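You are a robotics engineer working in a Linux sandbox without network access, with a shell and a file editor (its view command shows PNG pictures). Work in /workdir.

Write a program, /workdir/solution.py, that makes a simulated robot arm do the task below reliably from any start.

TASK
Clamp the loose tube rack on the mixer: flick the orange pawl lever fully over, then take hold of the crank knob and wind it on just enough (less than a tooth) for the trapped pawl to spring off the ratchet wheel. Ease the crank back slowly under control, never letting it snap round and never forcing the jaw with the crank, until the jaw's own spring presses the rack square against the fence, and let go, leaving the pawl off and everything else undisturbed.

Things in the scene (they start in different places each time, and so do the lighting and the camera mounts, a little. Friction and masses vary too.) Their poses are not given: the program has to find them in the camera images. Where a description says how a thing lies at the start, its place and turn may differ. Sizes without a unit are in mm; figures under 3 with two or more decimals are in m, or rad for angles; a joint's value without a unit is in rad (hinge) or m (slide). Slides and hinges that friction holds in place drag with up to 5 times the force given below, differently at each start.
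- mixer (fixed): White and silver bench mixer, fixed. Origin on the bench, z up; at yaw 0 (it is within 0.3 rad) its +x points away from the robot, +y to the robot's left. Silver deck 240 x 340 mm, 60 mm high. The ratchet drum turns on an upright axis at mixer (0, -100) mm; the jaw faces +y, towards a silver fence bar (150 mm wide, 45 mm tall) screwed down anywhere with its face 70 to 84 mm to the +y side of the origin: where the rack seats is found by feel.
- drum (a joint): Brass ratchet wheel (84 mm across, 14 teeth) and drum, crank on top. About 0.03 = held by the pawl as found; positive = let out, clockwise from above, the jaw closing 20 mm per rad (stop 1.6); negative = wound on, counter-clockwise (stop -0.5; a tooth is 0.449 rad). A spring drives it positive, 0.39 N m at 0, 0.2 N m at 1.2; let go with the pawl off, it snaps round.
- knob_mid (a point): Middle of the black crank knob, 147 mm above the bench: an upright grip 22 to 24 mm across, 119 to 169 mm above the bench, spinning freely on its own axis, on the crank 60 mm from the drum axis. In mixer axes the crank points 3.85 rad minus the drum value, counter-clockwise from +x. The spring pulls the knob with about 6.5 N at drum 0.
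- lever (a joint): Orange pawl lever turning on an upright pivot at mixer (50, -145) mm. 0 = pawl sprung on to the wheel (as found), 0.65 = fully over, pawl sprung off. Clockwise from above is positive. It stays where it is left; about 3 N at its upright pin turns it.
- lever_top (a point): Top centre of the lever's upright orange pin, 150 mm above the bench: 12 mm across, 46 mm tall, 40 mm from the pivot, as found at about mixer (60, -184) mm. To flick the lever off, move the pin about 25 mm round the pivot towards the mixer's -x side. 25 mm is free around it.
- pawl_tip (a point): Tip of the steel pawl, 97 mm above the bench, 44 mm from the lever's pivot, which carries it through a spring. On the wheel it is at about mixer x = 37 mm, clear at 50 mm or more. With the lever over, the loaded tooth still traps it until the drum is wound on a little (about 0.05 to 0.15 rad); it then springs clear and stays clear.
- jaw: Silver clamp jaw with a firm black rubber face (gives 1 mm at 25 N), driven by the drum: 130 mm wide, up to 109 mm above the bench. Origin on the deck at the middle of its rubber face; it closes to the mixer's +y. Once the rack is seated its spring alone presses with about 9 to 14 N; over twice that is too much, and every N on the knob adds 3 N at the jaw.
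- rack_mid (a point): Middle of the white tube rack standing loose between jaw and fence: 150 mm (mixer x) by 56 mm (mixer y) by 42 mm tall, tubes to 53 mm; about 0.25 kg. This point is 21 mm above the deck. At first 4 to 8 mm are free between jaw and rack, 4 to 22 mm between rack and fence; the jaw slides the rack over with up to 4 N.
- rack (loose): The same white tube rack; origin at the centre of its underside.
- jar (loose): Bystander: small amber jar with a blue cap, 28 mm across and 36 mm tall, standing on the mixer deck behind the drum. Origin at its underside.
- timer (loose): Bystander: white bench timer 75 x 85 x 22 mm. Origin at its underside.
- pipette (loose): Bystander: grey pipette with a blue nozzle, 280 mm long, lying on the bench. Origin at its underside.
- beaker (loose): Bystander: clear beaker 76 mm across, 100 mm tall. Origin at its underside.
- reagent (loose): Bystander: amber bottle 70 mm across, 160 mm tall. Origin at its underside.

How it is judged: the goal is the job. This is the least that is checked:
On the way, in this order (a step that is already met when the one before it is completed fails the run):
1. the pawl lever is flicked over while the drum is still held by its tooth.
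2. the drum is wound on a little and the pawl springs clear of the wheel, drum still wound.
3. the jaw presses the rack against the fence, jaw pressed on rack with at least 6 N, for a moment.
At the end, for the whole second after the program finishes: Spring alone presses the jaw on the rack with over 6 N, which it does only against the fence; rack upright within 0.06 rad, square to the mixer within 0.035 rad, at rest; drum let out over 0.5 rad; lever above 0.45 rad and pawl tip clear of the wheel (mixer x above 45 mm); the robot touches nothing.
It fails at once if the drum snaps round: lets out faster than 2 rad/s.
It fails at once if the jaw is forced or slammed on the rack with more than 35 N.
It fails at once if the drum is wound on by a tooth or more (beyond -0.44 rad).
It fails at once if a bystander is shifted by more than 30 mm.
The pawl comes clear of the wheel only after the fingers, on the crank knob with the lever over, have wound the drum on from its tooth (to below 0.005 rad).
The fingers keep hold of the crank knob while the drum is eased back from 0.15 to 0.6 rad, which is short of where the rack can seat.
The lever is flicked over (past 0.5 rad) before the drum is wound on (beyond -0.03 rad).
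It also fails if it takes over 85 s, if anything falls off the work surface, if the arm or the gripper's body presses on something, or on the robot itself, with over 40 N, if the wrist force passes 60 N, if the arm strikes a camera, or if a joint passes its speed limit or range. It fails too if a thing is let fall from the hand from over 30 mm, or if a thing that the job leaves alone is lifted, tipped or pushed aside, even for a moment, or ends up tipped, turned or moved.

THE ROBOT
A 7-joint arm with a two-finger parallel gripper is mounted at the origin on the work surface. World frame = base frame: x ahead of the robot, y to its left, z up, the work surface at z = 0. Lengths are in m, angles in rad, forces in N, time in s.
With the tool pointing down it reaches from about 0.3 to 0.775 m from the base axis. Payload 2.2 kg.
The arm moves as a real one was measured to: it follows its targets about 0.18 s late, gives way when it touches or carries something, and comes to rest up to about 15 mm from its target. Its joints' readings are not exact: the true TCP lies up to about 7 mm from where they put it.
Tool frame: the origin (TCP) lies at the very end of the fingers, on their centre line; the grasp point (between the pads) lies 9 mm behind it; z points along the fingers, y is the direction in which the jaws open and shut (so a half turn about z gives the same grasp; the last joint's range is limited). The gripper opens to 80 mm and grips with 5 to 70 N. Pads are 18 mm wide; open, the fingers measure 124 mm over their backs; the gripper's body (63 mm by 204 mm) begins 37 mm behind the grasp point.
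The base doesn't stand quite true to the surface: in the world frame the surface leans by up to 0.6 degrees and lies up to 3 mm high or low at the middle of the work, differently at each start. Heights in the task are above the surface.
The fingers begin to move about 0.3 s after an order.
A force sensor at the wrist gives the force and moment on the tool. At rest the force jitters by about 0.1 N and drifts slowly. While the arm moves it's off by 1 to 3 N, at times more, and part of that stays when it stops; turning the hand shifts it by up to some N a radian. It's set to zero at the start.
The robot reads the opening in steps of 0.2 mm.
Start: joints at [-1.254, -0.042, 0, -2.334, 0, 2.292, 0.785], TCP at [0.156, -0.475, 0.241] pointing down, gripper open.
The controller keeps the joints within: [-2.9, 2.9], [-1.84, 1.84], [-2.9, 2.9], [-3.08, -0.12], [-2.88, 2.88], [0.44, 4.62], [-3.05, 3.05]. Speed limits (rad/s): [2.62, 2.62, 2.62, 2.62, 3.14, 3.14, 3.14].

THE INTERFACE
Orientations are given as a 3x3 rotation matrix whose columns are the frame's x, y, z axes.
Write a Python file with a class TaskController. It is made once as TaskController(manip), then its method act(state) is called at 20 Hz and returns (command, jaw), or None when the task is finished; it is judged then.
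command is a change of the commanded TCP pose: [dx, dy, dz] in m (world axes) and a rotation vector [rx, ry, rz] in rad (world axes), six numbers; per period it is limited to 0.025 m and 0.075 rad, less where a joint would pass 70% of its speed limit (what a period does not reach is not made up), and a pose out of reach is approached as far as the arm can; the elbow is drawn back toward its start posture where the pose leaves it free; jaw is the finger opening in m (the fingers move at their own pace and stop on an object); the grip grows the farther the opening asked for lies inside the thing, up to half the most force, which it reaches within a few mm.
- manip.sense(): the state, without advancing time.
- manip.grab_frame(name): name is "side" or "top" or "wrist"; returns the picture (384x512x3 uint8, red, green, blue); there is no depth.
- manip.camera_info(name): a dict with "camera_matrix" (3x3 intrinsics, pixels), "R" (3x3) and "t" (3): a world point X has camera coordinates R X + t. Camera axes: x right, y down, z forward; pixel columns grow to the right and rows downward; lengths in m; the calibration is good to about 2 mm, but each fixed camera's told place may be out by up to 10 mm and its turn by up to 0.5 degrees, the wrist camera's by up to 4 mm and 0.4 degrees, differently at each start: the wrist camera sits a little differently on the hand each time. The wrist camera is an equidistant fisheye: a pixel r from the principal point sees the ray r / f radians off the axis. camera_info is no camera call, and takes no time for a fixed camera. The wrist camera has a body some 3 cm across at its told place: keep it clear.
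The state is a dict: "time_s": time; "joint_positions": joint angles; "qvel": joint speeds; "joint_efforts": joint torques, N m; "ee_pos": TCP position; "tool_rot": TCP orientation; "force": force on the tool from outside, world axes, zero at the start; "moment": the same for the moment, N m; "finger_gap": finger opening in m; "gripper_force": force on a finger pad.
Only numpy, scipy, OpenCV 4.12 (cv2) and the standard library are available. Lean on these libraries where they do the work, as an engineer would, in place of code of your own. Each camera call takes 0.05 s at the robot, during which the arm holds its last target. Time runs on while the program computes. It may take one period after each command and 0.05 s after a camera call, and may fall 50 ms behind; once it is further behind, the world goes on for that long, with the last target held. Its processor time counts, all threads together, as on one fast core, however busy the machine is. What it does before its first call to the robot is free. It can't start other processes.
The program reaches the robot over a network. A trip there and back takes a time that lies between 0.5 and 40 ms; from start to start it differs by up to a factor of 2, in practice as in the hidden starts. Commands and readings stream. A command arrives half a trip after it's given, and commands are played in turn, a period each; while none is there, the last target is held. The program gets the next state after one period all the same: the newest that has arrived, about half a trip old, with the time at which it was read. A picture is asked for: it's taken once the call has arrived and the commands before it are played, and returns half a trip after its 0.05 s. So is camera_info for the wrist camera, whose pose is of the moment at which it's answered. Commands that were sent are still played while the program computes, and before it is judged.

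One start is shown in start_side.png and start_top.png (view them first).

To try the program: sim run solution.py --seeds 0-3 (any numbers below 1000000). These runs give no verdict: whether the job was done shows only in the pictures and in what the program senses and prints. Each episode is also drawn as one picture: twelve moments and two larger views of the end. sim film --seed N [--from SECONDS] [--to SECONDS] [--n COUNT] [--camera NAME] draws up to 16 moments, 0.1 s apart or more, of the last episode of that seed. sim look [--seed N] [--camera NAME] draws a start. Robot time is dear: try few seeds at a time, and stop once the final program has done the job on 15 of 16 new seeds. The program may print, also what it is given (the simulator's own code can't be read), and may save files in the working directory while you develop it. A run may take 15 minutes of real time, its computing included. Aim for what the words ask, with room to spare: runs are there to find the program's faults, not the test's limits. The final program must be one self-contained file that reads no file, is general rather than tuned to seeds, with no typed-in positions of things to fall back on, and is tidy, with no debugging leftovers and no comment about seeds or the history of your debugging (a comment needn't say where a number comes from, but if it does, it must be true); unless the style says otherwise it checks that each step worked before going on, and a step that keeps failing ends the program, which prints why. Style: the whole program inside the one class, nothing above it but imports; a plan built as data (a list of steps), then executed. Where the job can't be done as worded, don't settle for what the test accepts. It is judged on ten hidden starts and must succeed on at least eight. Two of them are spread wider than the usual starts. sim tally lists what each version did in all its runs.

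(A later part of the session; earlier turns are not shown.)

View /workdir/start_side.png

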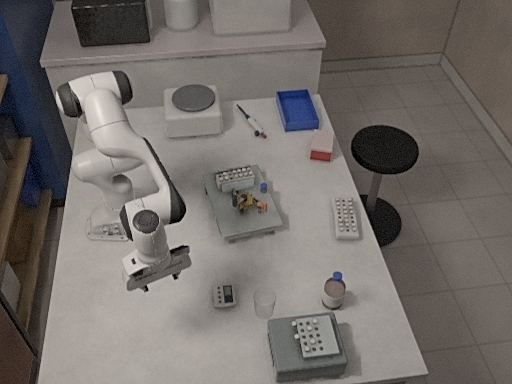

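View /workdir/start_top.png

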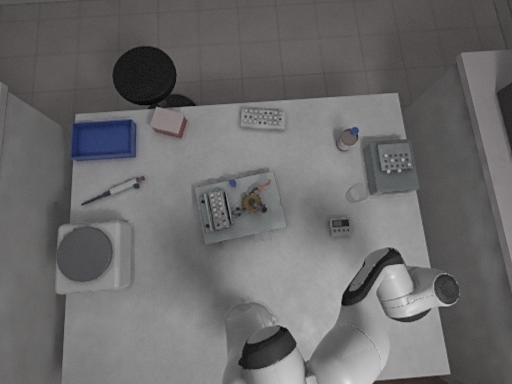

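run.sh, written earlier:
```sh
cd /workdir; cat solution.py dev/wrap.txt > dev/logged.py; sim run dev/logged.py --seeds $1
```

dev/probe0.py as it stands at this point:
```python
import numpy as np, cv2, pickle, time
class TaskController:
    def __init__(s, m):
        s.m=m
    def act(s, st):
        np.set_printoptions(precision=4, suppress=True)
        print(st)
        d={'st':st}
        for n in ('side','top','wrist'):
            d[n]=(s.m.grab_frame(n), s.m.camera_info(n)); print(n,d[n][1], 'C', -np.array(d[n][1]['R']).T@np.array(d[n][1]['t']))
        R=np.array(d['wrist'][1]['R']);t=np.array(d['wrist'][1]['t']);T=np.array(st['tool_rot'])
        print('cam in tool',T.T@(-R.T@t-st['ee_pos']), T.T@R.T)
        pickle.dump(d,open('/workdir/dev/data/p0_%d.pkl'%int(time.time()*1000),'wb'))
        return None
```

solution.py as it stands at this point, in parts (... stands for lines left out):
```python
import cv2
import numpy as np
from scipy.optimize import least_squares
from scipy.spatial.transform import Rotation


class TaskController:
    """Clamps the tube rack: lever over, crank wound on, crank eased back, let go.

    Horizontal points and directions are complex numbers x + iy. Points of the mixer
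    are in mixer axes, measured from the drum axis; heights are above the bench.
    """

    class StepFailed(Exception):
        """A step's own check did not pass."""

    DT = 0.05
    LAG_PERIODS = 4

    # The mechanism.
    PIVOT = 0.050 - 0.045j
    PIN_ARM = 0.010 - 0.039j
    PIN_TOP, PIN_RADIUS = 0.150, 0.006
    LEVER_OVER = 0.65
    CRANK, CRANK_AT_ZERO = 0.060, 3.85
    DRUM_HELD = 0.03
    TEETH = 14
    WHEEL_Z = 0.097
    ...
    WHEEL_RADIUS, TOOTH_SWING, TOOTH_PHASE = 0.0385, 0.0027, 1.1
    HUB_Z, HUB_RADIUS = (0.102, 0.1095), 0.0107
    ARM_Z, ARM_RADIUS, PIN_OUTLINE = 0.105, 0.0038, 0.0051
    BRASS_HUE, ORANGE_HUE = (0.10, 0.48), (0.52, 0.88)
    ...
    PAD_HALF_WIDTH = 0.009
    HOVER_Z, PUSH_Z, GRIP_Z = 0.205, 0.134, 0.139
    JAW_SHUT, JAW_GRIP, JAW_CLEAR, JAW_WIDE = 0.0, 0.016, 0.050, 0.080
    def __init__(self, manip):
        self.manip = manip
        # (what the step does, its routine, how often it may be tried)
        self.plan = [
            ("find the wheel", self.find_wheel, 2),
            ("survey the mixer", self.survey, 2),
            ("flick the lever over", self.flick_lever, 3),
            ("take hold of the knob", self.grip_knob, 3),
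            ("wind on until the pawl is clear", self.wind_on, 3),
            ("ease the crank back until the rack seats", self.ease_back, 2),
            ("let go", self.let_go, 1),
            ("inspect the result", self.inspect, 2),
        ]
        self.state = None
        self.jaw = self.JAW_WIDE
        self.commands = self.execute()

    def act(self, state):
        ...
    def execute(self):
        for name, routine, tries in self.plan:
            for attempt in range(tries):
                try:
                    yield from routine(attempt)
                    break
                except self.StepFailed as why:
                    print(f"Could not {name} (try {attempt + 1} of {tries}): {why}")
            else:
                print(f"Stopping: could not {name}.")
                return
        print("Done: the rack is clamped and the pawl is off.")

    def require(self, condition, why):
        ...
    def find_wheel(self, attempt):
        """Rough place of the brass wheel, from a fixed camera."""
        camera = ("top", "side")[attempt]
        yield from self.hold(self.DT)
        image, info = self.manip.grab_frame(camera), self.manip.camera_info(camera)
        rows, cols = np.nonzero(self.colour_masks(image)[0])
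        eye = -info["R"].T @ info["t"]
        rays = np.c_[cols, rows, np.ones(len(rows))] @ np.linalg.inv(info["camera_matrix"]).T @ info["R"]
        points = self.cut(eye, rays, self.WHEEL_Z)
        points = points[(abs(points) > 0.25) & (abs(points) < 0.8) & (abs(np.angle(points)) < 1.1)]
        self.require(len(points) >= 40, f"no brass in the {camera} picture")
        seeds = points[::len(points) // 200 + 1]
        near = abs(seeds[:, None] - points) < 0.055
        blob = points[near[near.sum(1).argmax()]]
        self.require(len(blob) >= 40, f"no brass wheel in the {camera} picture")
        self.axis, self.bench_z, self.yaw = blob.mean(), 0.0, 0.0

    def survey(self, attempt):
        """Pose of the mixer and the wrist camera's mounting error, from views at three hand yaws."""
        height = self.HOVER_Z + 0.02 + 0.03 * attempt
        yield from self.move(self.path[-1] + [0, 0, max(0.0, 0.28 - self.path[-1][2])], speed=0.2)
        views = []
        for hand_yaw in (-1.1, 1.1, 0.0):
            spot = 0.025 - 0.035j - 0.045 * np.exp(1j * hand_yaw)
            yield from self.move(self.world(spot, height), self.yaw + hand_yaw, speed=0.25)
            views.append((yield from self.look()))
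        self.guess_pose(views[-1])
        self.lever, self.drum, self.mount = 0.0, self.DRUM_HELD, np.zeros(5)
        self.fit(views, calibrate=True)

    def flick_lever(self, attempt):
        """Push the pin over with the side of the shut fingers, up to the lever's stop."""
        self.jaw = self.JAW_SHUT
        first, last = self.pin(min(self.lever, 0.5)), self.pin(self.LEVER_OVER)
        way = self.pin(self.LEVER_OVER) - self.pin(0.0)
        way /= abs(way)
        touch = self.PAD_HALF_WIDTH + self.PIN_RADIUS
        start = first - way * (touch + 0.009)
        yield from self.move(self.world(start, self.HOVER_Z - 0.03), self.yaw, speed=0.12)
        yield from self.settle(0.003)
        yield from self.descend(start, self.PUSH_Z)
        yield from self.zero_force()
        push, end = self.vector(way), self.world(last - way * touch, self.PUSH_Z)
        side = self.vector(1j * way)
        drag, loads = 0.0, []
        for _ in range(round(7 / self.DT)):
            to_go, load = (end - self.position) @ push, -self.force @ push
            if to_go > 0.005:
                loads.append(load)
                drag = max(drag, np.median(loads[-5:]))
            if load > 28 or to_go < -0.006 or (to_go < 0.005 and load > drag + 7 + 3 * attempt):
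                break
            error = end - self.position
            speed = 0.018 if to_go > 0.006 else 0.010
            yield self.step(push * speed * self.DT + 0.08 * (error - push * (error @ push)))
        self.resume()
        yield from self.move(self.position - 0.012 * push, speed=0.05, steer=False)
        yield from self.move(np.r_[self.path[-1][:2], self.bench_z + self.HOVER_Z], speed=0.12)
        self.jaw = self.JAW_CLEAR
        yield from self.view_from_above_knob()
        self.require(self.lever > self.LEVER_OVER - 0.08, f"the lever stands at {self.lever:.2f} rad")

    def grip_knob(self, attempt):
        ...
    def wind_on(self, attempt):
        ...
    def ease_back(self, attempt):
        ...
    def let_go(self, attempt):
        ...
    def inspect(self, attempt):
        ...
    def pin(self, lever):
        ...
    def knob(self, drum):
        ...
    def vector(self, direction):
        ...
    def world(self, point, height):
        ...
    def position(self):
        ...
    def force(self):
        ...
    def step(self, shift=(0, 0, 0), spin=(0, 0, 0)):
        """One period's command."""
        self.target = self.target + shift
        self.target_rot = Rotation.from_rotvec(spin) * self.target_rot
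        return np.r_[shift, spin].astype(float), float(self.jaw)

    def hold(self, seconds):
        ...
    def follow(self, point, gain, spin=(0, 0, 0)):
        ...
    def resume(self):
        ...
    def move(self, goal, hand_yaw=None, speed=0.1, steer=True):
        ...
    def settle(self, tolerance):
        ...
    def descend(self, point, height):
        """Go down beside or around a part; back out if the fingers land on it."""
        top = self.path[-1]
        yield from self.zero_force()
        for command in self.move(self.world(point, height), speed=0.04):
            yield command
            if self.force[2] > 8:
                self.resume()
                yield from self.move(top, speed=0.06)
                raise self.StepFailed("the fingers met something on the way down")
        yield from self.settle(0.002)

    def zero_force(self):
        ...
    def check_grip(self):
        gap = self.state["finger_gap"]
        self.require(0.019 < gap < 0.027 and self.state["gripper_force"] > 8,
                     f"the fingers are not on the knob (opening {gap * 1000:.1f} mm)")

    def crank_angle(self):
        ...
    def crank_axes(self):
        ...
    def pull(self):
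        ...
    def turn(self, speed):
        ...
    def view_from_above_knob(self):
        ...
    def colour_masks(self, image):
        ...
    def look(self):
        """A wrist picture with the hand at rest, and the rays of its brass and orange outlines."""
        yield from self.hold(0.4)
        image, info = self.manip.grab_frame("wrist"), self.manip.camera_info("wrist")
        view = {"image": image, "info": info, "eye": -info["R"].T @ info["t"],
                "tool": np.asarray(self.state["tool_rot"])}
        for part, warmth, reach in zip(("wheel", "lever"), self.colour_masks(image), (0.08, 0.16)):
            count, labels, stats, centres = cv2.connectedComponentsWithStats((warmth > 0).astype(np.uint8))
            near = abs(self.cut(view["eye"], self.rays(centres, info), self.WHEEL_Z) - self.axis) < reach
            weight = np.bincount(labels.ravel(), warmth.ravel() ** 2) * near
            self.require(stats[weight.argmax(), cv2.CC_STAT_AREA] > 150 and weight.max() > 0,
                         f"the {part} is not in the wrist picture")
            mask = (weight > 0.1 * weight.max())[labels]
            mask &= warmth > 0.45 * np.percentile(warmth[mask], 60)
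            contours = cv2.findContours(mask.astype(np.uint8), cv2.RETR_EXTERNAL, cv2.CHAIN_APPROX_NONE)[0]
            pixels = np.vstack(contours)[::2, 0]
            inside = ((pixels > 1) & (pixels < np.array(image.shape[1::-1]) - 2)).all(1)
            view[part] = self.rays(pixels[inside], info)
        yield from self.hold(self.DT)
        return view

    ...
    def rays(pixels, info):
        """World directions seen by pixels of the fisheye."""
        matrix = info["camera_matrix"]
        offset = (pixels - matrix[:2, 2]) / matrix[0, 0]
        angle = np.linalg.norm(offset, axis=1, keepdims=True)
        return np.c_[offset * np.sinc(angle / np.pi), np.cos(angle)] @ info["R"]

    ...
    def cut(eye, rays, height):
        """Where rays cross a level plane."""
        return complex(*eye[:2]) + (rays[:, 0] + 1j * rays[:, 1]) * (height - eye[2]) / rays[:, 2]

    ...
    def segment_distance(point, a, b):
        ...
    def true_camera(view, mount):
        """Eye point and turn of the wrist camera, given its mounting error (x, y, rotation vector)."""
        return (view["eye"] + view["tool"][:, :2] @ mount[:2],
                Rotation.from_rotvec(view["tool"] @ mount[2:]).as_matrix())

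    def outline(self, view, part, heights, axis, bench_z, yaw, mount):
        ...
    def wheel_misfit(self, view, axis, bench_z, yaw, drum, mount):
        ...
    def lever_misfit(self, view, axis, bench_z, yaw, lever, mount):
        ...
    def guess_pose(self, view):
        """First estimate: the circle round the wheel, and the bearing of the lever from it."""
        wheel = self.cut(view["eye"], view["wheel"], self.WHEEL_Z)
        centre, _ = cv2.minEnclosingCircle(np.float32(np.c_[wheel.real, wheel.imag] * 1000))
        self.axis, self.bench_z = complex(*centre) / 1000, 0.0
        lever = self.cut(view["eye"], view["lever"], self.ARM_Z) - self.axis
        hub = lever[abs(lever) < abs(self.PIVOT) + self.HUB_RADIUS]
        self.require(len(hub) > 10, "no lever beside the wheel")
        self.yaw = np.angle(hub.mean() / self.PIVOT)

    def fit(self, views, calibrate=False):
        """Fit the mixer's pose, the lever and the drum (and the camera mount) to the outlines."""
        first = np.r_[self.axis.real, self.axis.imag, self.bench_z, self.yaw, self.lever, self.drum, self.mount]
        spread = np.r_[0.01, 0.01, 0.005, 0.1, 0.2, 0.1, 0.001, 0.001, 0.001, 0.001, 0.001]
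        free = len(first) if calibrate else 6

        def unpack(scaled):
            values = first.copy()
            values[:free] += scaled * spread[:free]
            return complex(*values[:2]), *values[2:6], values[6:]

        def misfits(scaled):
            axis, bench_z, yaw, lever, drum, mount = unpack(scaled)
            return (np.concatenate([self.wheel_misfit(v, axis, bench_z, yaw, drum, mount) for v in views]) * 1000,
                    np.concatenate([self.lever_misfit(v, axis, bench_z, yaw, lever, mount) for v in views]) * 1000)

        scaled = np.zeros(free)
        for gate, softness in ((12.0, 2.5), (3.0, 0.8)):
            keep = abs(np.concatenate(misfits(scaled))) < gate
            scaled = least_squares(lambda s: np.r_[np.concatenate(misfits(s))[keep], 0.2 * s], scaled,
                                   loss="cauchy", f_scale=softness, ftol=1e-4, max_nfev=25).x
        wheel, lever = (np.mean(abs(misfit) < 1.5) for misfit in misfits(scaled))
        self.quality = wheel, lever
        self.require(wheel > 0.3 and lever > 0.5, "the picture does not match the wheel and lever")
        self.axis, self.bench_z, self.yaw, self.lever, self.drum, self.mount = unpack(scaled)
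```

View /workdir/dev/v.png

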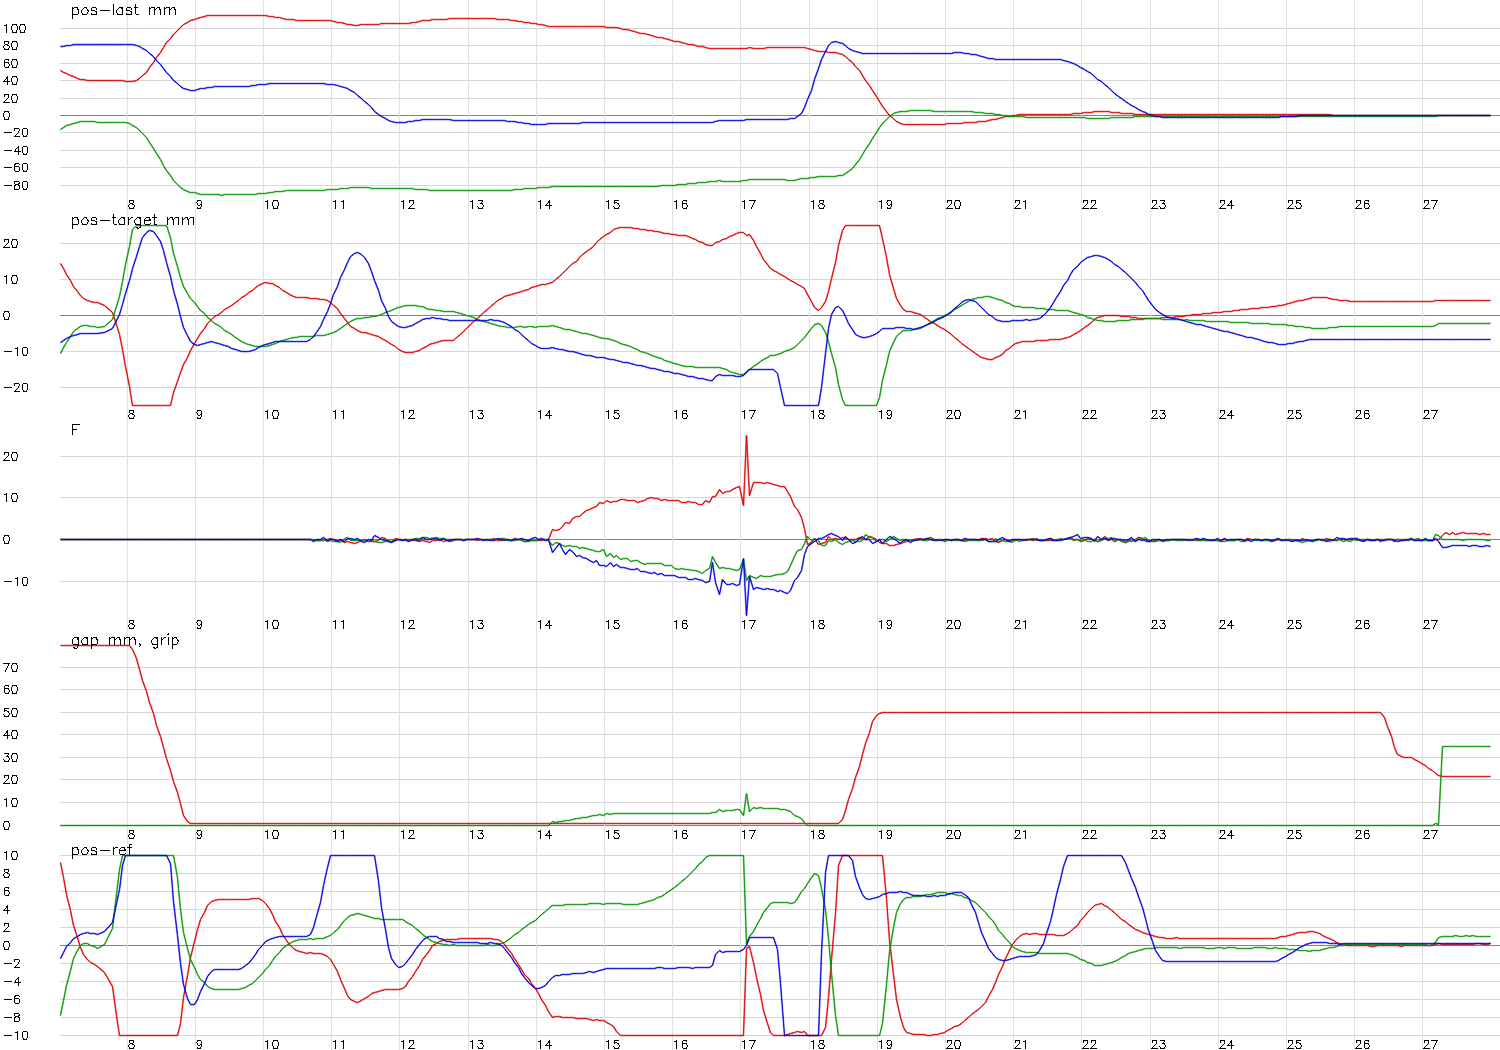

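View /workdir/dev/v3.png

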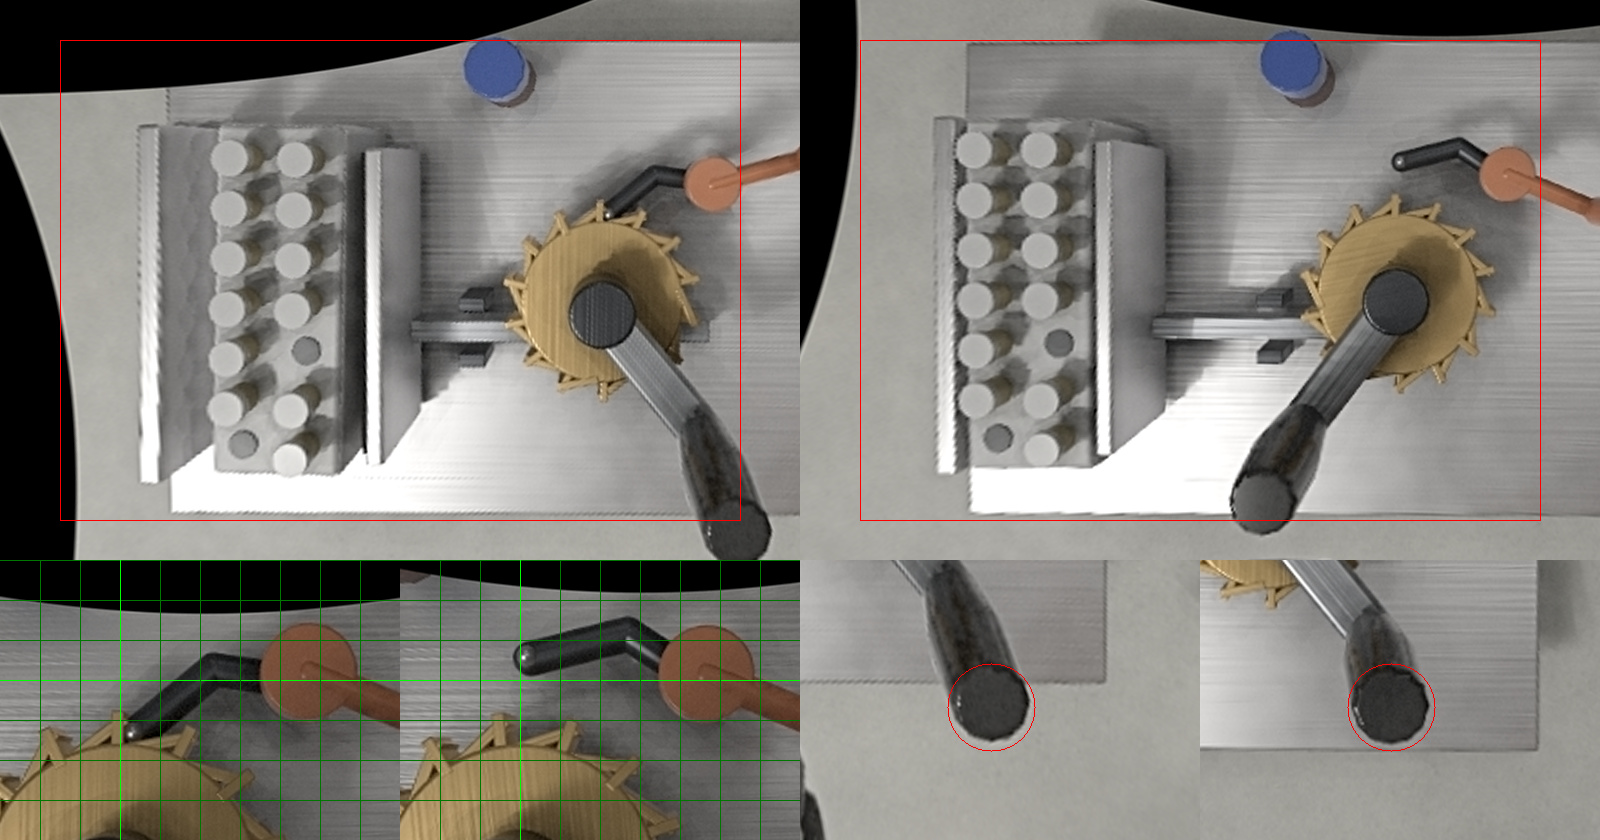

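```bash
cd /workdir; cat > solution.py <<'E'
import cv2
import numpy as np
from scipy.ndimage import map_coordinates
from scipy.optimize import least_squares
from scipy.spatial.transform import Rotation


class TaskController:
    """Clamps the tube rack: lever over, crank wound on, crank eased back, let go.

    Every step is a generator of commands that ends with a check of its own work.
    Horizontal points and directions are complex numbers x + iy. Points of the mixer
    are in mixer axes, measured from the drum axis; heights are above the bench.
    The hand keeps the mixer's yaw whenever it touches something, because turning it
    shifts the force sensor's zero.
    """

    class StepFailed(Exception):
        """A step's own check did not pass."""

    DT = 0.05
    LAG_PERIODS = 4

    # The mechanism.
    PIVOT = 0.050 - 0.045j
    PIN_ARM = 0.010 - 0.039j
    PIN_TOP, PIN_RADIUS = 0.150, 0.006
    LEVER_OVER = 0.65
    CRANK, CRANK_AT_ZERO = 0.060, 3.85
    DRUM_HELD, DRUM_FIRST_SEAT, DRUM_STOP = 0.03, 0.55, 1.6
    WIND_GOALS = (-0.09, -0.16, -0.23)
    TEETH = 14
    WHEEL_Z = 0.097
    PAWL_CLEAR_X = 0.048

    # Outlines as they show in the wrist camera (the pawl as it lies on the wheel).
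    WHEEL_RADIUS, TOOTH_SWING, TOOTH_PHASE = 0.0385, 0.0027, 1.0
    HUB_Z, HUB_RADIUS = (0.102, 0.1095), 0.0107
    ARM_Z, ARM_RADIUS, PIN_OUTLINE = 0.105, 0.0038, 0.0051
    PAWL_TIP, PAWL_ELBOW = 0.037 - 0.003j, 0.053 - 0.023j
    BRASS_HUE, ORANGE_HUE = (0.10, 0.48), (0.52, 0.88)

    # The hand.
    PAD_HALF_WIDTH = 0.009
    TRAVEL_Z, SURVEY_Z, HOVER_Z, ABOVE_PIN_Z = 0.28, 0.23, 0.205, 0.18
    PUSH_Z, GRIP_Z = 0.135, 0.139
    JAW_SHUT, JAW_GRIP, JAW_LOOSE, JAW_CLEAR, JAW_WIDE = 0.0, 0.016, 0.032, 0.054, 0.080
    GIVE = 0.001  # m/s per N with which the hand yields to a force

    def __init__(self, manip):
        self.manip = manip
        # (what the step does, its routine, how often it may be tried)
        self.plan = [
            ("find the wheel", self.find_wheel, 2),
            ("survey the mixer", self.survey, 2),
            ("flick the lever over", self.flick_lever, 3),
            ("take hold of the knob", self.grip_knob, 2),
            ("wind on until the pawl is clear", self.wind_on, len(self.WIND_GOALS)),
            ("ease the crank back until the rack seats", self.ease_back, 2),
            ("let go of the knob", self.let_go, 3),
            ("confirm the result", self.inspect, 2),
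        ]
        # Run instead of the rest of the plan if a step gives up with the crank in hand.
        self.way_out = [
            ("bring the crank to rest", self.ease_until_unloaded, 1),
            ("let go of the knob", self.let_go, 2),
        ]
        self.state = None
        self.jaw = self.JAW_WIDE
        self.holding = False
        self.commands = self.run()

    def act(self, state):
        if self.state is None:
            self.target = np.array(state["ee_pos"], float)
            self.target_rot = Rotation.from_matrix(state["tool_rot"])
        self.state = state
        return next(self.commands, None)

    def run(self):
        if (yield from self.execute(self.plan)):
            print("Done: the rack is clamped and the pawl is off.")
        elif self.holding:
            yield from self.execute(self.way_out)

    def execute(self, plan):
        for name, routine, tries in plan:
            for attempt in range(tries):
                try:
                    yield from routine(attempt)
                    break
                except self.StepFailed as why:
                    print(f"Try {attempt + 1} of {tries} to {name}: {why}.")
            else:
                print(f"Giving up: could not {name}.")
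                return False
        return True

    def require(self, condition, why):
        if not condition:
            raise self.StepFailed(why)

    # ---------------------------------------------------------------- steps

    def find_wheel(self, attempt):
        """Rough place of the brass wheel, from a fixed camera."""
        camera = ("top", "side")[attempt]
        image, info = self.manip.grab_frame(camera), self.manip.camera_info(camera)
        yield from self.hold(self.DT)
        warmth = self.colour_masks(image)[0]
        rows, cols = np.nonzero(warmth)
        rays = np.c_[cols, rows, np.ones(len(rows))] @ np.linalg.inv(info["camera_matrix"]).T @ info["R"]
        points = self.cut(-info["R"].T @ info["t"], rays, self.WHEEL_Z)
        in_reach = (abs(points) > 0.28) & (abs(points) < 0.8) & (abs(np.angle(points)) < 1.1)
        points, weights = points[in_reach], warmth[rows, cols][in_reach]
        self.require(len(points) > 0, f"no brass in the {camera} picture")
        near = abs(points[::len(points) // 200 + 1, None] - points) < 0.06
        wheel = points[near[(near @ weights).argmax()]]
        self.require(len(wheel) >= 40, f"no brass wheel in the {camera} picture")
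        self.axis, self.bench_z, self.yaw = wheel.mean(), 0.0, 0.0

    def survey(self, attempt):
        """Pose of the mixer and the wrist camera's mounting error, from views at three hand yaws."""
        yield from self.rise(self.TRAVEL_Z, speed=0.15)
        views = []
        for hand_yaw in (-1.1, 1.1, 0.0):
            spot = self.PIN_ARM / 2 + self.PIVOT / 3 - 0.03 * np.exp(1j * hand_yaw)
            yield from self.move(self.world(spot, self.SURVEY_Z + 0.04 * attempt), 0.25, self.yaw + hand_yaw)
            views.append((yield from self.look()))
        self.guess_pose(views[-1])
        self.fit(views, calibrate=True)

    def flick_lever(self, attempt):
        """Push the pin over with the side of the shut fingers, then look at the lever."""
        self.jaw = self.JAW_SHUT
        way = self.pin(self.LEVER_OVER) - self.pin(0.0)
        way /= abs(way)
        touch = way * (self.PAD_HALF_WIDTH + self.PIN_RADIUS)
        start = self.pin(self.lever) - touch - 0.011 * way
        yield from self.move(self.world(start, self.ABOVE_PIN_Z), 0.12, self.yaw)
        yield from self.descend(start, self.ABOVE_PIN_Z, self.PUSH_Z)
        yield from self.push_to_stop(self.world(self.pin(self.LEVER_OVER) - touch, self.PUSH_Z),
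                                     self.vector(way), extra=5.0 + 4.0 * attempt)
        yield from self.rise(self.HOVER_Z)
        self.jaw = self.JAW_CLEAR
        yield from self.move(self.world(self.knob(self.drum), self.HOVER_Z), 0.12)
        view = yield from self.look()
        self.guess_lever(view)
        self.fit([view])
        self.require(self.lever > self.LEVER_OVER - 0.07, f"the lever stands at {self.lever:.2f} rad")

    def grip_knob(self, attempt):
        """Straddle the knob, correct the aim from a close view, and close the fingers gently."""
        if attempt:
            self.jaw = self.JAW_CLEAR
            yield from self.hold(0.8)
            yield from self.rise(self.HOVER_Z)
            self.fit([(yield from self.look())])
        yield from self.descend(self.knob(self.drum), self.HOVER_Z, self.GRIP_Z)
        self.fit([(yield from self.look())])
        self.jaw = self.JAW_LOOSE
        yield from self.settle(self.world(self.knob(self.drum), self.GRIP_Z), 0.0012)
        yield from self.zero_force()
        yield from self.ramp_jaw(self.JAW_GRIP, 0.7)
        self.check_grip()
        self.centre = self.position - self.vector(self.knob(self.drum))
        self.holding = True

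    def wind_on(self, attempt):
        """Wind on a little further with each try, and look whether the pawl has sprung off."""
        yield from self.wind_to(self.WIND_GOALS[attempt])
        view = yield from self.look()
        self.drum = self.crank_angle()
        self.fit([view])
        self.require(self.pawl_tip_x(view) > self.PAWL_CLEAR_X,
                     f"the pawl is still on the wheel at drum {self.drum:.2f} rad")

    def ease_back(self, attempt):
        if attempt and self.crank_angle() < self.DRUM_HELD + 0.1:
            yield from self.wind_to(self.WIND_GOALS[-1])
        yield from self.ease_until_unloaded()
        self.require(self.crank_angle() > self.DRUM_FIRST_SEAT,
                     f"the drum stopped at {self.crank_angle():.2f} rad, short of where the rack can seat")

    def let_go(self, attempt):
        """Loosen the grip slowly, and leave only if the knob stays behind of its own accord."""
        if attempt:
            yield from self.ease_until_unloaded(push=0.7 * attempt)
        for _ in range(self.periods(0.8)):
            yield self.turn(self.GIVE * min(self.pull(), 0.0))
        self.drum = self.crank_angle()
        yield from self.ramp_jaw(self.JAW_LOOSE, 1.2)
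        if self.state["gripper_force"] > 0.2:
            yield from self.ramp_jaw(self.JAW_GRIP, 0.8)
            raise self.StepFailed("the knob still leans on a finger")
        self.holding = False
        yield from self.ramp_jaw(self.JAW_CLEAR, 0.3)
        yield from self.rise(self.HOVER_Z, speed=0.08)

    def inspect(self, attempt):
        seated = self.drum
        yield from self.move(self.world(-0.02 - 0.02j * (1 + attempt), self.HOVER_Z + 0.02 * attempt), 0.1)
        view = yield from self.look()
        self.fit([view])
        self.require(abs(self.drum - seated) < 0.12, "the drum moved after it was let go")
        self.require(self.lever > self.LEVER_OVER - 0.15, f"the lever stands at {self.lever:.2f} rad")
        self.require(self.pawl_tip_x(view) > self.PAWL_CLEAR_X, "the pawl is not seen clear of the wheel")

    # ---------------------------------------------------------------- geometry

    def pin(self, lever):
        return self.PIVOT + self.PIN_ARM * np.exp(-1j * lever)

    def knob(self, drum):
        return self.CRANK * np.exp(1j * (self.CRANK_AT_ZERO - drum))

    def vector(self, direction):
        """Horizontal mixer vectors in world axes."""
        turned = np.asarray(direction) * np.exp(1j * self.yaw)
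        return np.stack([turned.real, turned.imag, np.zeros(turned.shape)], axis=-1)

    def world(self, point, height):
        return self.vector(point) + [self.axis.real, self.axis.imag, self.bench_z + height]

    @staticmethod
    def across(vector, direction):
        return vector - direction * (vector @ direction)

    # ---------------------------------------------------------------- motion

    @property
    def position(self):
        return np.asarray(self.state["ee_pos"])

    @property
    def force(self):
        return np.asarray(self.state["force"]) - self.force_zero

    def periods(self, seconds):
        return round(seconds / self.DT)

    def profile(self, seconds):
        """Share of a move that is done after each period, from 0 to 1, smooth at both ends."""
        u = np.linspace(0, 1, self.periods(max(seconds, 0.4)) + 1)
        return u * u * (3 - 2 * u)

    def step(self, shift=(0, 0, 0), spin=(0, 0, 0)):
        """One period's command."""
        self.target = self.target + shift
        self.target_rot = Rotation.from_rotvec(spin) * self.target_rot
        return np.r_[shift, spin].astype(float), float(self.jaw)

    def hold(self, seconds):
        for _ in range(self.periods(seconds)):
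            yield self.step()

    def ramp_jaw(self, opening, seconds):
        for self.jaw in np.linspace(self.jaw, opening, self.periods(seconds)):
            yield self.step()
        yield from self.hold(0.5)

    def move(self, goal, speed, hand_yaw=None):
        """Straight move of the target at a mean speed, with the tool pointing down."""
        shift, spin = goal - self.target, np.zeros(3)
        if hand_yaw is not None:
            spin = (Rotation.from_euler("xz", [np.pi, hand_yaw]) * self.target_rot.inv()).as_rotvec()
        for share in np.diff(self.profile(max(np.linalg.norm(shift) / speed, np.linalg.norm(spin) / 0.9))):
            yield self.step(share * shift, share * spin)

    def rise(self, height, speed=0.12):
        yield from self.move(np.r_[self.target[:2], self.bench_z + height], speed)

    def settle(self, goal, tolerance):
        """Integrate away the error that joint friction leaves."""
        yield from self.hold(self.LAG_PERIODS * self.DT)
        for _ in range(self.periods(2.5)):
            error = goal - self.position
            if np.linalg.norm(error) < tolerance:
                break
            yield self.step(0.13 * np.clip(error, -0.006, 0.006))
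        self.require(np.linalg.norm(goal - self.position) < 0.006, "the arm does not reach its goal")

    def descend(self, point, top, bottom):
        """Go straight down beside or around a part; back out if the fingers land on it."""
        goal, down = self.world(point, bottom), np.array([0.0, 0.0, -1.0])
        yield from self.settle(self.world(point, top), 0.003)
        yield from self.zero_force()
        drop = (goal - self.position) @ down
        for share in np.diff(self.profile(drop / 0.035)):
            yield self.step(share * drop * down + 0.12 * self.across(goal - self.position, down))
            if self.force[2] > 8:
                yield from self.rise(top)
                raise self.StepFailed("the fingers met something on the way down")
        yield from self.settle(goal, 0.003)

    def zero_force(self):
        yield from self.hold(0.15)
        samples = []
        for _ in range(6):
            yield self.step()
            samples.append(self.state["force"])
        self.force_zero = np.mean(samples, axis=0)

    def push_to_stop(self, end, way, extra):
        """Push towards `end` until the load there is `extra` newtons over the drag, then back off."""
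        yield from self.zero_force()
        drag, loads = 0.0, []
        for _ in range(self.periods(9.0)):
            loads.append(-self.force @ way)
            load, to_go = np.median(loads[-3:]), (end - self.position) @ way
            if to_go > 0.005 or drag < 1.5:
                drag = max(drag, load)
            if load > min(drag + extra, 30.0) or to_go < -0.008:
                break
            steer = 2.0 * (end - self.position) if load < 1.5 else self.GIVE * self.force
            speed = 0.018 if to_go > 0.005 else 0.012
            yield self.step((speed * way + self.across(steer, way)) * self.DT)
        stop = self.position
        for _ in range(self.periods(3.0)):
            if (stop - self.position) @ way > 0.003 and -self.force @ way < 1.5:
                break
            yield self.step((-0.035 * way + self.GIVE * self.across(self.force, way)) * self.DT)

    # ---------------------------------------------------------------- the crank in hand

    def check_grip(self):
        gap = self.state["finger_gap"]
        self.require(0.018 < gap < 0.027 and self.state["gripper_force"] > 8,
                     f"the fingers are not on the knob (opening {gap * 1000:.1f} mm)")

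    def crank_angle(self):
        """Drum value, from the position of the hand on the knob."""
        arm = complex(*(self.position - self.centre)[:2])
        return -np.angle(arm / (self.knob(0.0) * np.exp(1j * self.yaw)))

    def letting_out(self):
        """The direction in which the knob moves as the drum lets out."""
        return self.vector(-1j * self.knob(self.crank_angle()) / self.CRANK)

    def pull(self):
        """Force of the knob on the hand, positive while the hand holds the spring back."""
        return self.force @ self.letting_out()

    def turn(self, speed):
        """One period along the crank's circle, yielding to forces across it."""
        way = self.letting_out()
        return self.step((speed * way + self.GIVE * np.clip(self.across(self.force, way), -6, 6)) * self.DT)

    def wind_to(self, drum):
        for _ in range(self.periods(8.0)):
            self.check_grip()
            self.require(self.pull() < 16, "the crank is too stiff")
            if self.crank_angle() < drum:
                return
            yield self.turn(-0.015 if self.pull() < 4.5 else -0.007)
        raise self.StepFailed("the crank does not turn")

    def ease_until_unloaded(self, attempt=0, push=0.0):
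        """Let the spring take the crank round until the knob stands and no longer pulls."""
        window = self.periods(0.5)
        pulls, angles, speeds = [], [], []
        for _ in range(self.periods(35.0)):
            self.check_grip()
            pulls.append(self.pull())
            angles.append(self.crank_angle())
            pull = np.mean(pulls[-4:])
            if len(speeds) > window:
                progress = (angles[-1] - angles[-1 - window]) * self.CRANK
                standing = progress < 0.45 * sum(speeds[-window:]) * self.DT
                if (standing and pull < -push) or pull < -3.0:
                    return
            self.require(angles[-1] < self.DRUM_STOP + 0.1, "the hand has passed the drum's stop")
            fastest = 0.012 if angles[-1] < self.DRUM_FIRST_SEAT else 0.007
            speeds.append(np.clip(0.002 * (pull + 1.5), 0.003, fastest))
            yield self.turn(speeds[-1])
        raise self.StepFailed("the crank does not come to rest")

    # ---------------------------------------------------------------- vision

    def colour_masks(self, image):
        """Red minus blue of the brass and of the orange pixels, white-balanced on the grey scene."""
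        image = cv2.GaussianBlur(image.astype(np.float32), (0, 0), 0.7) + 8
        sample = image[::8, ::8].reshape(-1, 3)
        red, green, blue = cv2.split(image / np.median(sample / sample.mean(1, keepdims=True), axis=0))
        warmth = red - blue
        hue = (red - green) / np.maximum(warmth, 1)
        return [np.where((warmth > 0.13 * red) & (hue > low) & (hue < high), warmth, 0)
                for low, high in (self.BRASS_HUE, self.ORANGE_HUE)]

    def look(self):
        """A wrist picture with the hand at rest, and the rays of its brass and orange outlines."""
        yield from self.hold(0.4)
        image, info = self.manip.grab_frame("wrist"), self.manip.camera_info("wrist")
        view = {"image": image, "info": info, "eye": -info["R"].T @ info["t"],
                "tool": np.asarray(self.state["tool_rot"])}
        yield self.step()
        for part, warmth, reach in zip(("wheel", "lever"), self.colour_masks(image), (0.08, 0.16)):
            _, labels, stats, centres = cv2.connectedComponentsWithStats((warmth > 0).astype(np.uint8))
            near = abs(self.cut(view["eye"], self.rays(centres, info), self.WHEEL_Z) - self.axis) < reach
            weight = np.bincount(labels.ravel(), warmth.ravel() ** 2) * near
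            self.require(weight.max() > 0 and stats[weight.argmax(), cv2.CC_STAT_AREA] > 150,
                         f"the {part} is not in the wrist picture")
            mask = (weight > 0.1 * weight.max())[labels]
            mask &= warmth > 0.45 * np.percentile(warmth[mask], 60)
            contours = cv2.findContours(mask.astype(np.uint8), cv2.RETR_EXTERNAL, cv2.CHAIN_APPROX_NONE)[0]
            pixels = np.vstack(contours)[::2, 0]
            inside = ((pixels > 1) & (pixels < np.array(image.shape[1::-1]) - 2)).all(1)
            view[part] = self.rays(pixels[inside], info)
        return view

    @staticmethod
    def rays(pixels, info):
        """World directions seen by pixels of the fisheye."""
        matrix = info["camera_matrix"]
        offset = (pixels - matrix[:2, 2]) / matrix[0, 0]
        angle = np.linalg.norm(offset, axis=1, keepdims=True)
        return np.c_[offset * np.sinc(angle / np.pi), np.cos(angle)] @ info["R"]

    @staticmethod
    def cut(eye, rays, height):
        """Where rays cross a level plane."""
        return complex(*eye[:2]) + (rays[:, 0] + 1j * rays[:, 1]) * (height - eye[2]) / rays[:, 2]

    @staticmethod
    def segment_distance(point, a, b):
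        share = np.clip(((point - a) * np.conj(b - a)).real / (abs(b - a) ** 2 + 1e-12), 0, 1)
        return abs(point - a - share * (b - a))

    @staticmethod
    def true_camera(view, mount):
        """Eye point and turn of the wrist camera, given its mounting error (x, y, rotation vector)."""
        return (view["eye"] + view["tool"][:, :2] @ mount[:2],
                Rotation.from_rotvec(view["tool"] @ mount[2:]).as_matrix())

    def brightness(self, view, points, height):
        """Grey values of the picture at mixer points."""
        eye, turn = self.true_camera(view, self.mount)
        seen = (self.world(points, height) - eye) @ turn @ view["info"]["R"].T
        sideways = seen[..., 0] + 1j * seen[..., 1]
        matrix = view["info"]["camera_matrix"]
        offset = matrix[0, 0] * np.arctan2(abs(sideways), seen[..., 2]) * np.exp(1j * np.angle(sideways))
        return map_coordinates(view["image"].mean(2), [matrix[1, 2] + offset.imag, matrix[0, 2] + offset.real],
                               order=1, mode="nearest")

    def pawl_tip_x(self, view):
        """Mixer x of the pawl's tip: the swing at which its outer arm covers a dark stripe."""
        arm = self.PAWL_ELBOW - self.PAWL_TIP
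        line = self.PAWL_TIP - self.PIVOT + arm * np.linspace(0.1, 0.7, 9)
        swings = np.exp(-1j * np.arange(-0.06, 0.7, 0.02))

        def stripe(*offsets):
            points = (line[:, None] + 1j * arm / abs(arm) * np.array(offsets)).ravel()
            return np.median(self.brightness(view, self.PIVOT + swings[:, None] * points, self.WHEEL_Z), axis=1) + 10

        contrast = np.sqrt(stripe(-0.007, -0.006) * stripe(0.006, 0.007)) / stripe(-0.0025, -0.001, 0.001, 0.0025)
        self.require(contrast.max() > 1.15, "the pawl cannot be made out")
        return (self.PIVOT + swings[contrast.argmax()] * (self.PAWL_TIP - self.PIVOT)).real

    def outline(self, view, part, heights, pose):
        """Mixer points where the rays of a part's outline cross each of the heights."""
        axis, bench_z, yaw, mount = pose
        eye, turn = self.true_camera(view, mount)
        rays = view[part] @ turn.T
        return [(self.cut(eye, rays, bench_z + z) - axis) * np.exp(-1j * yaw) for z in heights]

    def wheel_misfit(self, view, pose, drum):
        points, = self.outline(view, "wheel", [self.WHEEL_Z], pose)
        teeth = np.cos(self.TEETH * (np.angle(points) + drum) - self.TOOTH_PHASE)
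        return abs(points) - self.WHEEL_RADIUS - self.TOOTH_SWING * teeth

    def lever_misfit(self, view, pose, lever):
        low, high, arm, top = self.outline(view, "lever", (*self.HUB_Z, self.ARM_Z, self.PIN_TOP), pose)
        pin = self.pin(lever)
        return np.min([self.segment_distance(self.PIVOT, low, high) - self.HUB_RADIUS,
                       self.segment_distance(arm, self.PIVOT, pin) - self.ARM_RADIUS,
                       self.segment_distance(pin, arm, top) - self.PIN_OUTLINE], axis=0)

    def guess_pose(self, view):
        """First estimate: the circle round the wheel, and the bearing of the lever's hub from it."""
        wheel = self.cut(view["eye"], view["wheel"], self.WHEEL_Z)
        centre, _ = cv2.minEnclosingCircle(np.float32(np.c_[wheel.real, wheel.imag] * 1000))
        self.axis, self.bench_z = complex(*centre) / 1000, 0.0
        lever = self.cut(view["eye"], view["lever"], self.ARM_Z) - self.axis
        hub = lever[abs(lever) < abs(self.PIVOT) + self.HUB_RADIUS + 0.003]
        self.require(len(hub) > 10, "no lever beside the wheel")
        self.yaw = np.angle(hub.mean() / self.PIVOT)
        self.lever, self.drum, self.mount = 0.0, self.DRUM_HELD, np.zeros(5)

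    def guess_lever(self, view):
        pose = self.axis, self.bench_z, self.yaw, self.mount
        self.lever = min(np.linspace(0, self.LEVER_OVER, 14),
                         key=lambda lever: np.minimum(abs(self.lever_misfit(view, pose, lever)), 0.006).sum())

    def fit(self, views, calibrate=False):
        """Refine the mixer's pose, the lever and the drum (and the camera mount) on the outlines."""
        first = np.r_[self.axis.real, self.axis.imag, self.bench_z, self.yaw, self.lever, self.drum, self.mount]
        spread = np.r_[0.01, 0.01, 0.005, 0.1, 0.2, 0.1, np.full(5, 0.001)]
        free = len(first) if calibrate else 6

        def unpack(change):
            values = first.copy()
            values[:free] += change * spread[:free]
            return (complex(*values[:2]), values[2], values[3], values[6:]), values[4], values[5]

        def misfits_mm(change):
            pose, lever, drum = unpack(change)
            return (1000 * np.concatenate([self.wheel_misfit(view, pose, drum) for view in views]),
                    1000 * np.concatenate([self.lever_misfit(view, pose, lever) for view in views]))

        change = np.zeros(free)
        for gate, softness in ((12.0, 2.5), (3.0, 0.8)):
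            keep = abs(np.concatenate(misfits_mm(change))) < gate
            change = least_squares(lambda c: np.r_[np.concatenate(misfits_mm(c))[keep], 0.2 * c], change,
                                   loss="cauchy", f_scale=softness, ftol=1e-4, max_nfev=25).x
        on_wheel, on_lever = (np.mean(abs(misfit) < 1.5) for misfit in misfits_mm(change))
        self.require(on_wheel > 0.3 and on_lever > 0.5, "the picture does not match the wheel and lever")
        (self.axis, self.bench_z, self.yaw, self.mount), self.lever, self.drum = unpack(change)
E
python3 - <<'E'
s=open('/workdir/dev/wrap.txt').read()
s=s.replace("ref=s.path[-1].copy(),","ref=s.target.copy(),").replace("rad=s.force@s.crank_axes()[0]","rad=s.force@s.vector(s.knob(s.crank_angle())/.06)")
s=s.replace("np.round(getattr(s,'quality',0),2))","np.round(s.q(a[0]),2))").replace("if hasattr(s,'centre') else ''","if s.holding else ''").replace("if hasattr(s,'centre'): e.update","if s.holding: e.update")
s=s.replace("    def act(s, st):","""    def q(s,V):
        p=s.axis,s.bench_z,s.yaw,s.mount
        return [np.mean(abs(np.concatenate([f(v,p,a) for v in V]))<.0015) for f,a in ((s.wheel_misfit,s.drum),(s.lever_misfit,s.lever))]
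    def pawl_tip_x(s,v):
        x=super().pawl_tip_x(v); print('   pawl x %.1f'%(x*1000)); return x
    def summary(s):
        for name in ('flick_lever','grip_knob','wind_on','ease_back','let_go'):
            L=[l for l in s.log if l['step']==name]
            if not L: continue
            o='   %s maxF %.1f'%(name,max(np.linalg.norm(l['F']) for l in L[5:]))
            H=[l for l in L if 'ang' in l]
            if len(H)>8:
                a=np.array([l['ang'] for l in H]); p=np.convolve([l['pull'] for l in H],np.ones(4)/4,'valid')
                o+=' ang %.3f..%.3f maxrate %.2f pull %.1f..%.1f gap %.1f..%.1f'%(a.min(),a.max(),(np.diff(a)/np.diff([l['time_s'] for l in H])).max(),p.min(),p.max(),min(l['finger_gap'] for l in H)*1e3,max(l['finger_gap'] for l in H)*1e3)
            print(o)
    def act(s, st):""").replace("            fn='/work","            s.summary(); fn='/work")
open('/workdir/dev/wrap.txt','w').write(s)
E
bash dev/run.sh 1-3
```

```text
seed 1: ran (49.43 s)
  peaks (forces smoothed over 0.04 s; joint_speed as a share of its limit): {'wrist_N': 12.24, 'joint_speed': 0.45}
  printed:
    0.0 find_wheel 0
    0.1 survey 0
       t 8.4 fit xy 0.4840 0.1008 z 0.0025 yaw 0.256 lever -0.012 drum 0.034  [ 2.7  4.1 -2.1  3.5 -1. ] [0.55 1.  ]
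    8.4 flick_lever 0
       t 20.3 fit xy 0.4843 0.1011 z 0.0031 yaw 0.261 lever 0.638 drum 0.039   [0.54 0.93]
    20.3 grip_knob 0
       t 24.7 fit xy 0.4837 0.1031 z 0.0041 yaw 0.258 lever 0.626 drum 0.045   [0.51 1.  ]
    29.0 wind_on 0
       t 32.7 fit xy 0.4839 0.1030 z 0.0043 yaw 0.260 lever 0.633 drum -0.101 hand -0.112  [0.51 1.  ]
       pawl x 56.1
    32.7 ease_back 0
    42.9 let_go 0
    47.1 inspect 0
       t 48.1 fit xy 0.4840 0.1018 z 0.0030 yaw 0.256 lever 0.637 drum 1.040   [0.54 1.  ]
       pawl x 55.3
    Done: the rack is clamped and the pawl is off.
       flick_lever maxF 12.2
       grip_knob maxF 3.8
       wind_on maxF 7.6 ang -0.114..0.045 maxrate 0.00 pull -1.1..7.4 gap 21.5..21.5
       ease_back maxF 7.9 ang -0.112..1.037 maxrate 0.21 pull 0.1..7.4 gap 21.5..21.5
       let_go maxF 1.5 ang 1.038..1.063 maxrate 0.10 pull -0.7..-0.1 gap 21.5..32.0
    /workdir/dev/data/r_1799219737641.pkl
seed 2: ran (48.61 s)
  peaks (forces smoothed over 0.04 s; joint_speed as a share of its limit): {'wrist_N': 14.16, 'joint_speed': 0.44}
  printed:
    0.0 find_wheel 0
    0.1 survey 0
       t 7.7 fit xy 0.5084 -0.1450 z 0.0007 yaw -0.268 lever -0.009 drum 0.033  [ 4.7  0.6 -0.1 -1.3 -0.4] [0.59 0.98]
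    7.7 flick_lever 0
       t 19.5 fit xy 0.5086 -0.1451 z 0.0012 yaw -0.266 lever 0.634 drum 0.034   [0.56 1.  ]
    19.5 grip_knob 0
       t 23.9 fit xy 0.5091 -0.1433 z 0.0019 yaw -0.263 lever 0.638 drum 0.039   [0.54 1.  ]
    26.3 wind_on 0
       t 29.9 fit xy 0.5094 -0.1433 z 0.0021 yaw -0.265 lever 0.639 drum -0.101 hand -0.115  [0.55 1.  ]
       pawl x 56.1
    29.9 ease_back 0
    42.0 let_go 0
    46.2 inspect 0
       t 47.3 fit xy 0.5085 -0.1446 z 0.0015 yaw -0.264 lever 0.644 drum 1.253   [0.58 1.  ]
       pawl x 57.0
    Done: the rack is clamped and the pawl is off.
       flick_lever maxF 14.2
       grip_knob maxF 1.9
       wind_on maxF 7.8 ang -0.114..0.040 maxrate 0.01 pull -0.8..7.3 gap 21.5..21.5
       ease_back maxF 8.2 ang -0.116..1.233 maxrate 0.22 pull 0.0..7.4 gap 21.5..21.5
       let_go maxF 1.8 ang 1.234..1.246 maxrate 0.06 pull -0.6..0.2 gap 21.5..32.0
    /workdir/dev/data/r_1799219740068.pkl
seed 3: ran (48.28 s)
  peaks (forces smoothed over 0.04 s; joint_speed as a share of its limit): {'wrist_N': 14.32, 'joint_speed': 0.44}
  printed:
    0.0 find_wheel 0
    0.1 survey 0
       t 8.0 fit xy 0.6071 -0.1146 z 0.0022 yaw 0.029 lever -0.019 drum 0.033  [ 2.9 -0.  -8.1 -5.8  0.1] [0.55 0.99]
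    8.0 flick_lever 0
       t 19.9 fit xy 0.6076 -0.1140 z 0.0025 yaw 0.031 lever 0.629 drum 0.041   [0.54 0.98]
    19.9 grip_knob 0
       t 24.2 fit xy 0.6082 -0.1120 z 0.0037 yaw 0.032 lever 0.625 drum 0.041   [0.53 1.  ]
    28.1 wind_on 0
       t 31.7 fit xy 0.6084 -0.1122 z 0.0038 yaw 0.032 lever 0.631 drum -0.104 hand -0.120  [0.55 1.  ]
       pawl x 53.5
    31.7 ease_back 0
    41.8 let_go 0
    45.9 inspect 0
       t 47.0 fit xy 0.6074 -0.1136 z 0.0036 yaw 0.030 lever 0.633 drum 1.049   [0.56 1.  ]
       pawl x 55.3
    Done: the rack is clamped and the pawl is off.
       flick_lever maxF 15.4
       grip_knob maxF 3.8
       wind_on maxF 7.5 ang -0.119..0.041 maxrate 0.01 pull -2.3..7.3 gap 21.5..21.5
       ease_back maxF 7.3 ang -0.121..1.032 maxrate 0.23 pull 0.1..7.1 gap 21.5..21.5
       let_go maxF 1.1 ang 1.032..1.044 maxrate 0.04 pull -0.5..-0.1 gap 21.5..32.0
    /workdir/dev/data/r_1799219738043.pkl
seed 1 drawn, picture: /workdir/pics/film_10_1.png
seed 2 drawn, picture: /workdir/pics/film_10_2.png
seed 3 drawn, picture: /workdir/pics/film_10_3.png
3 run
```

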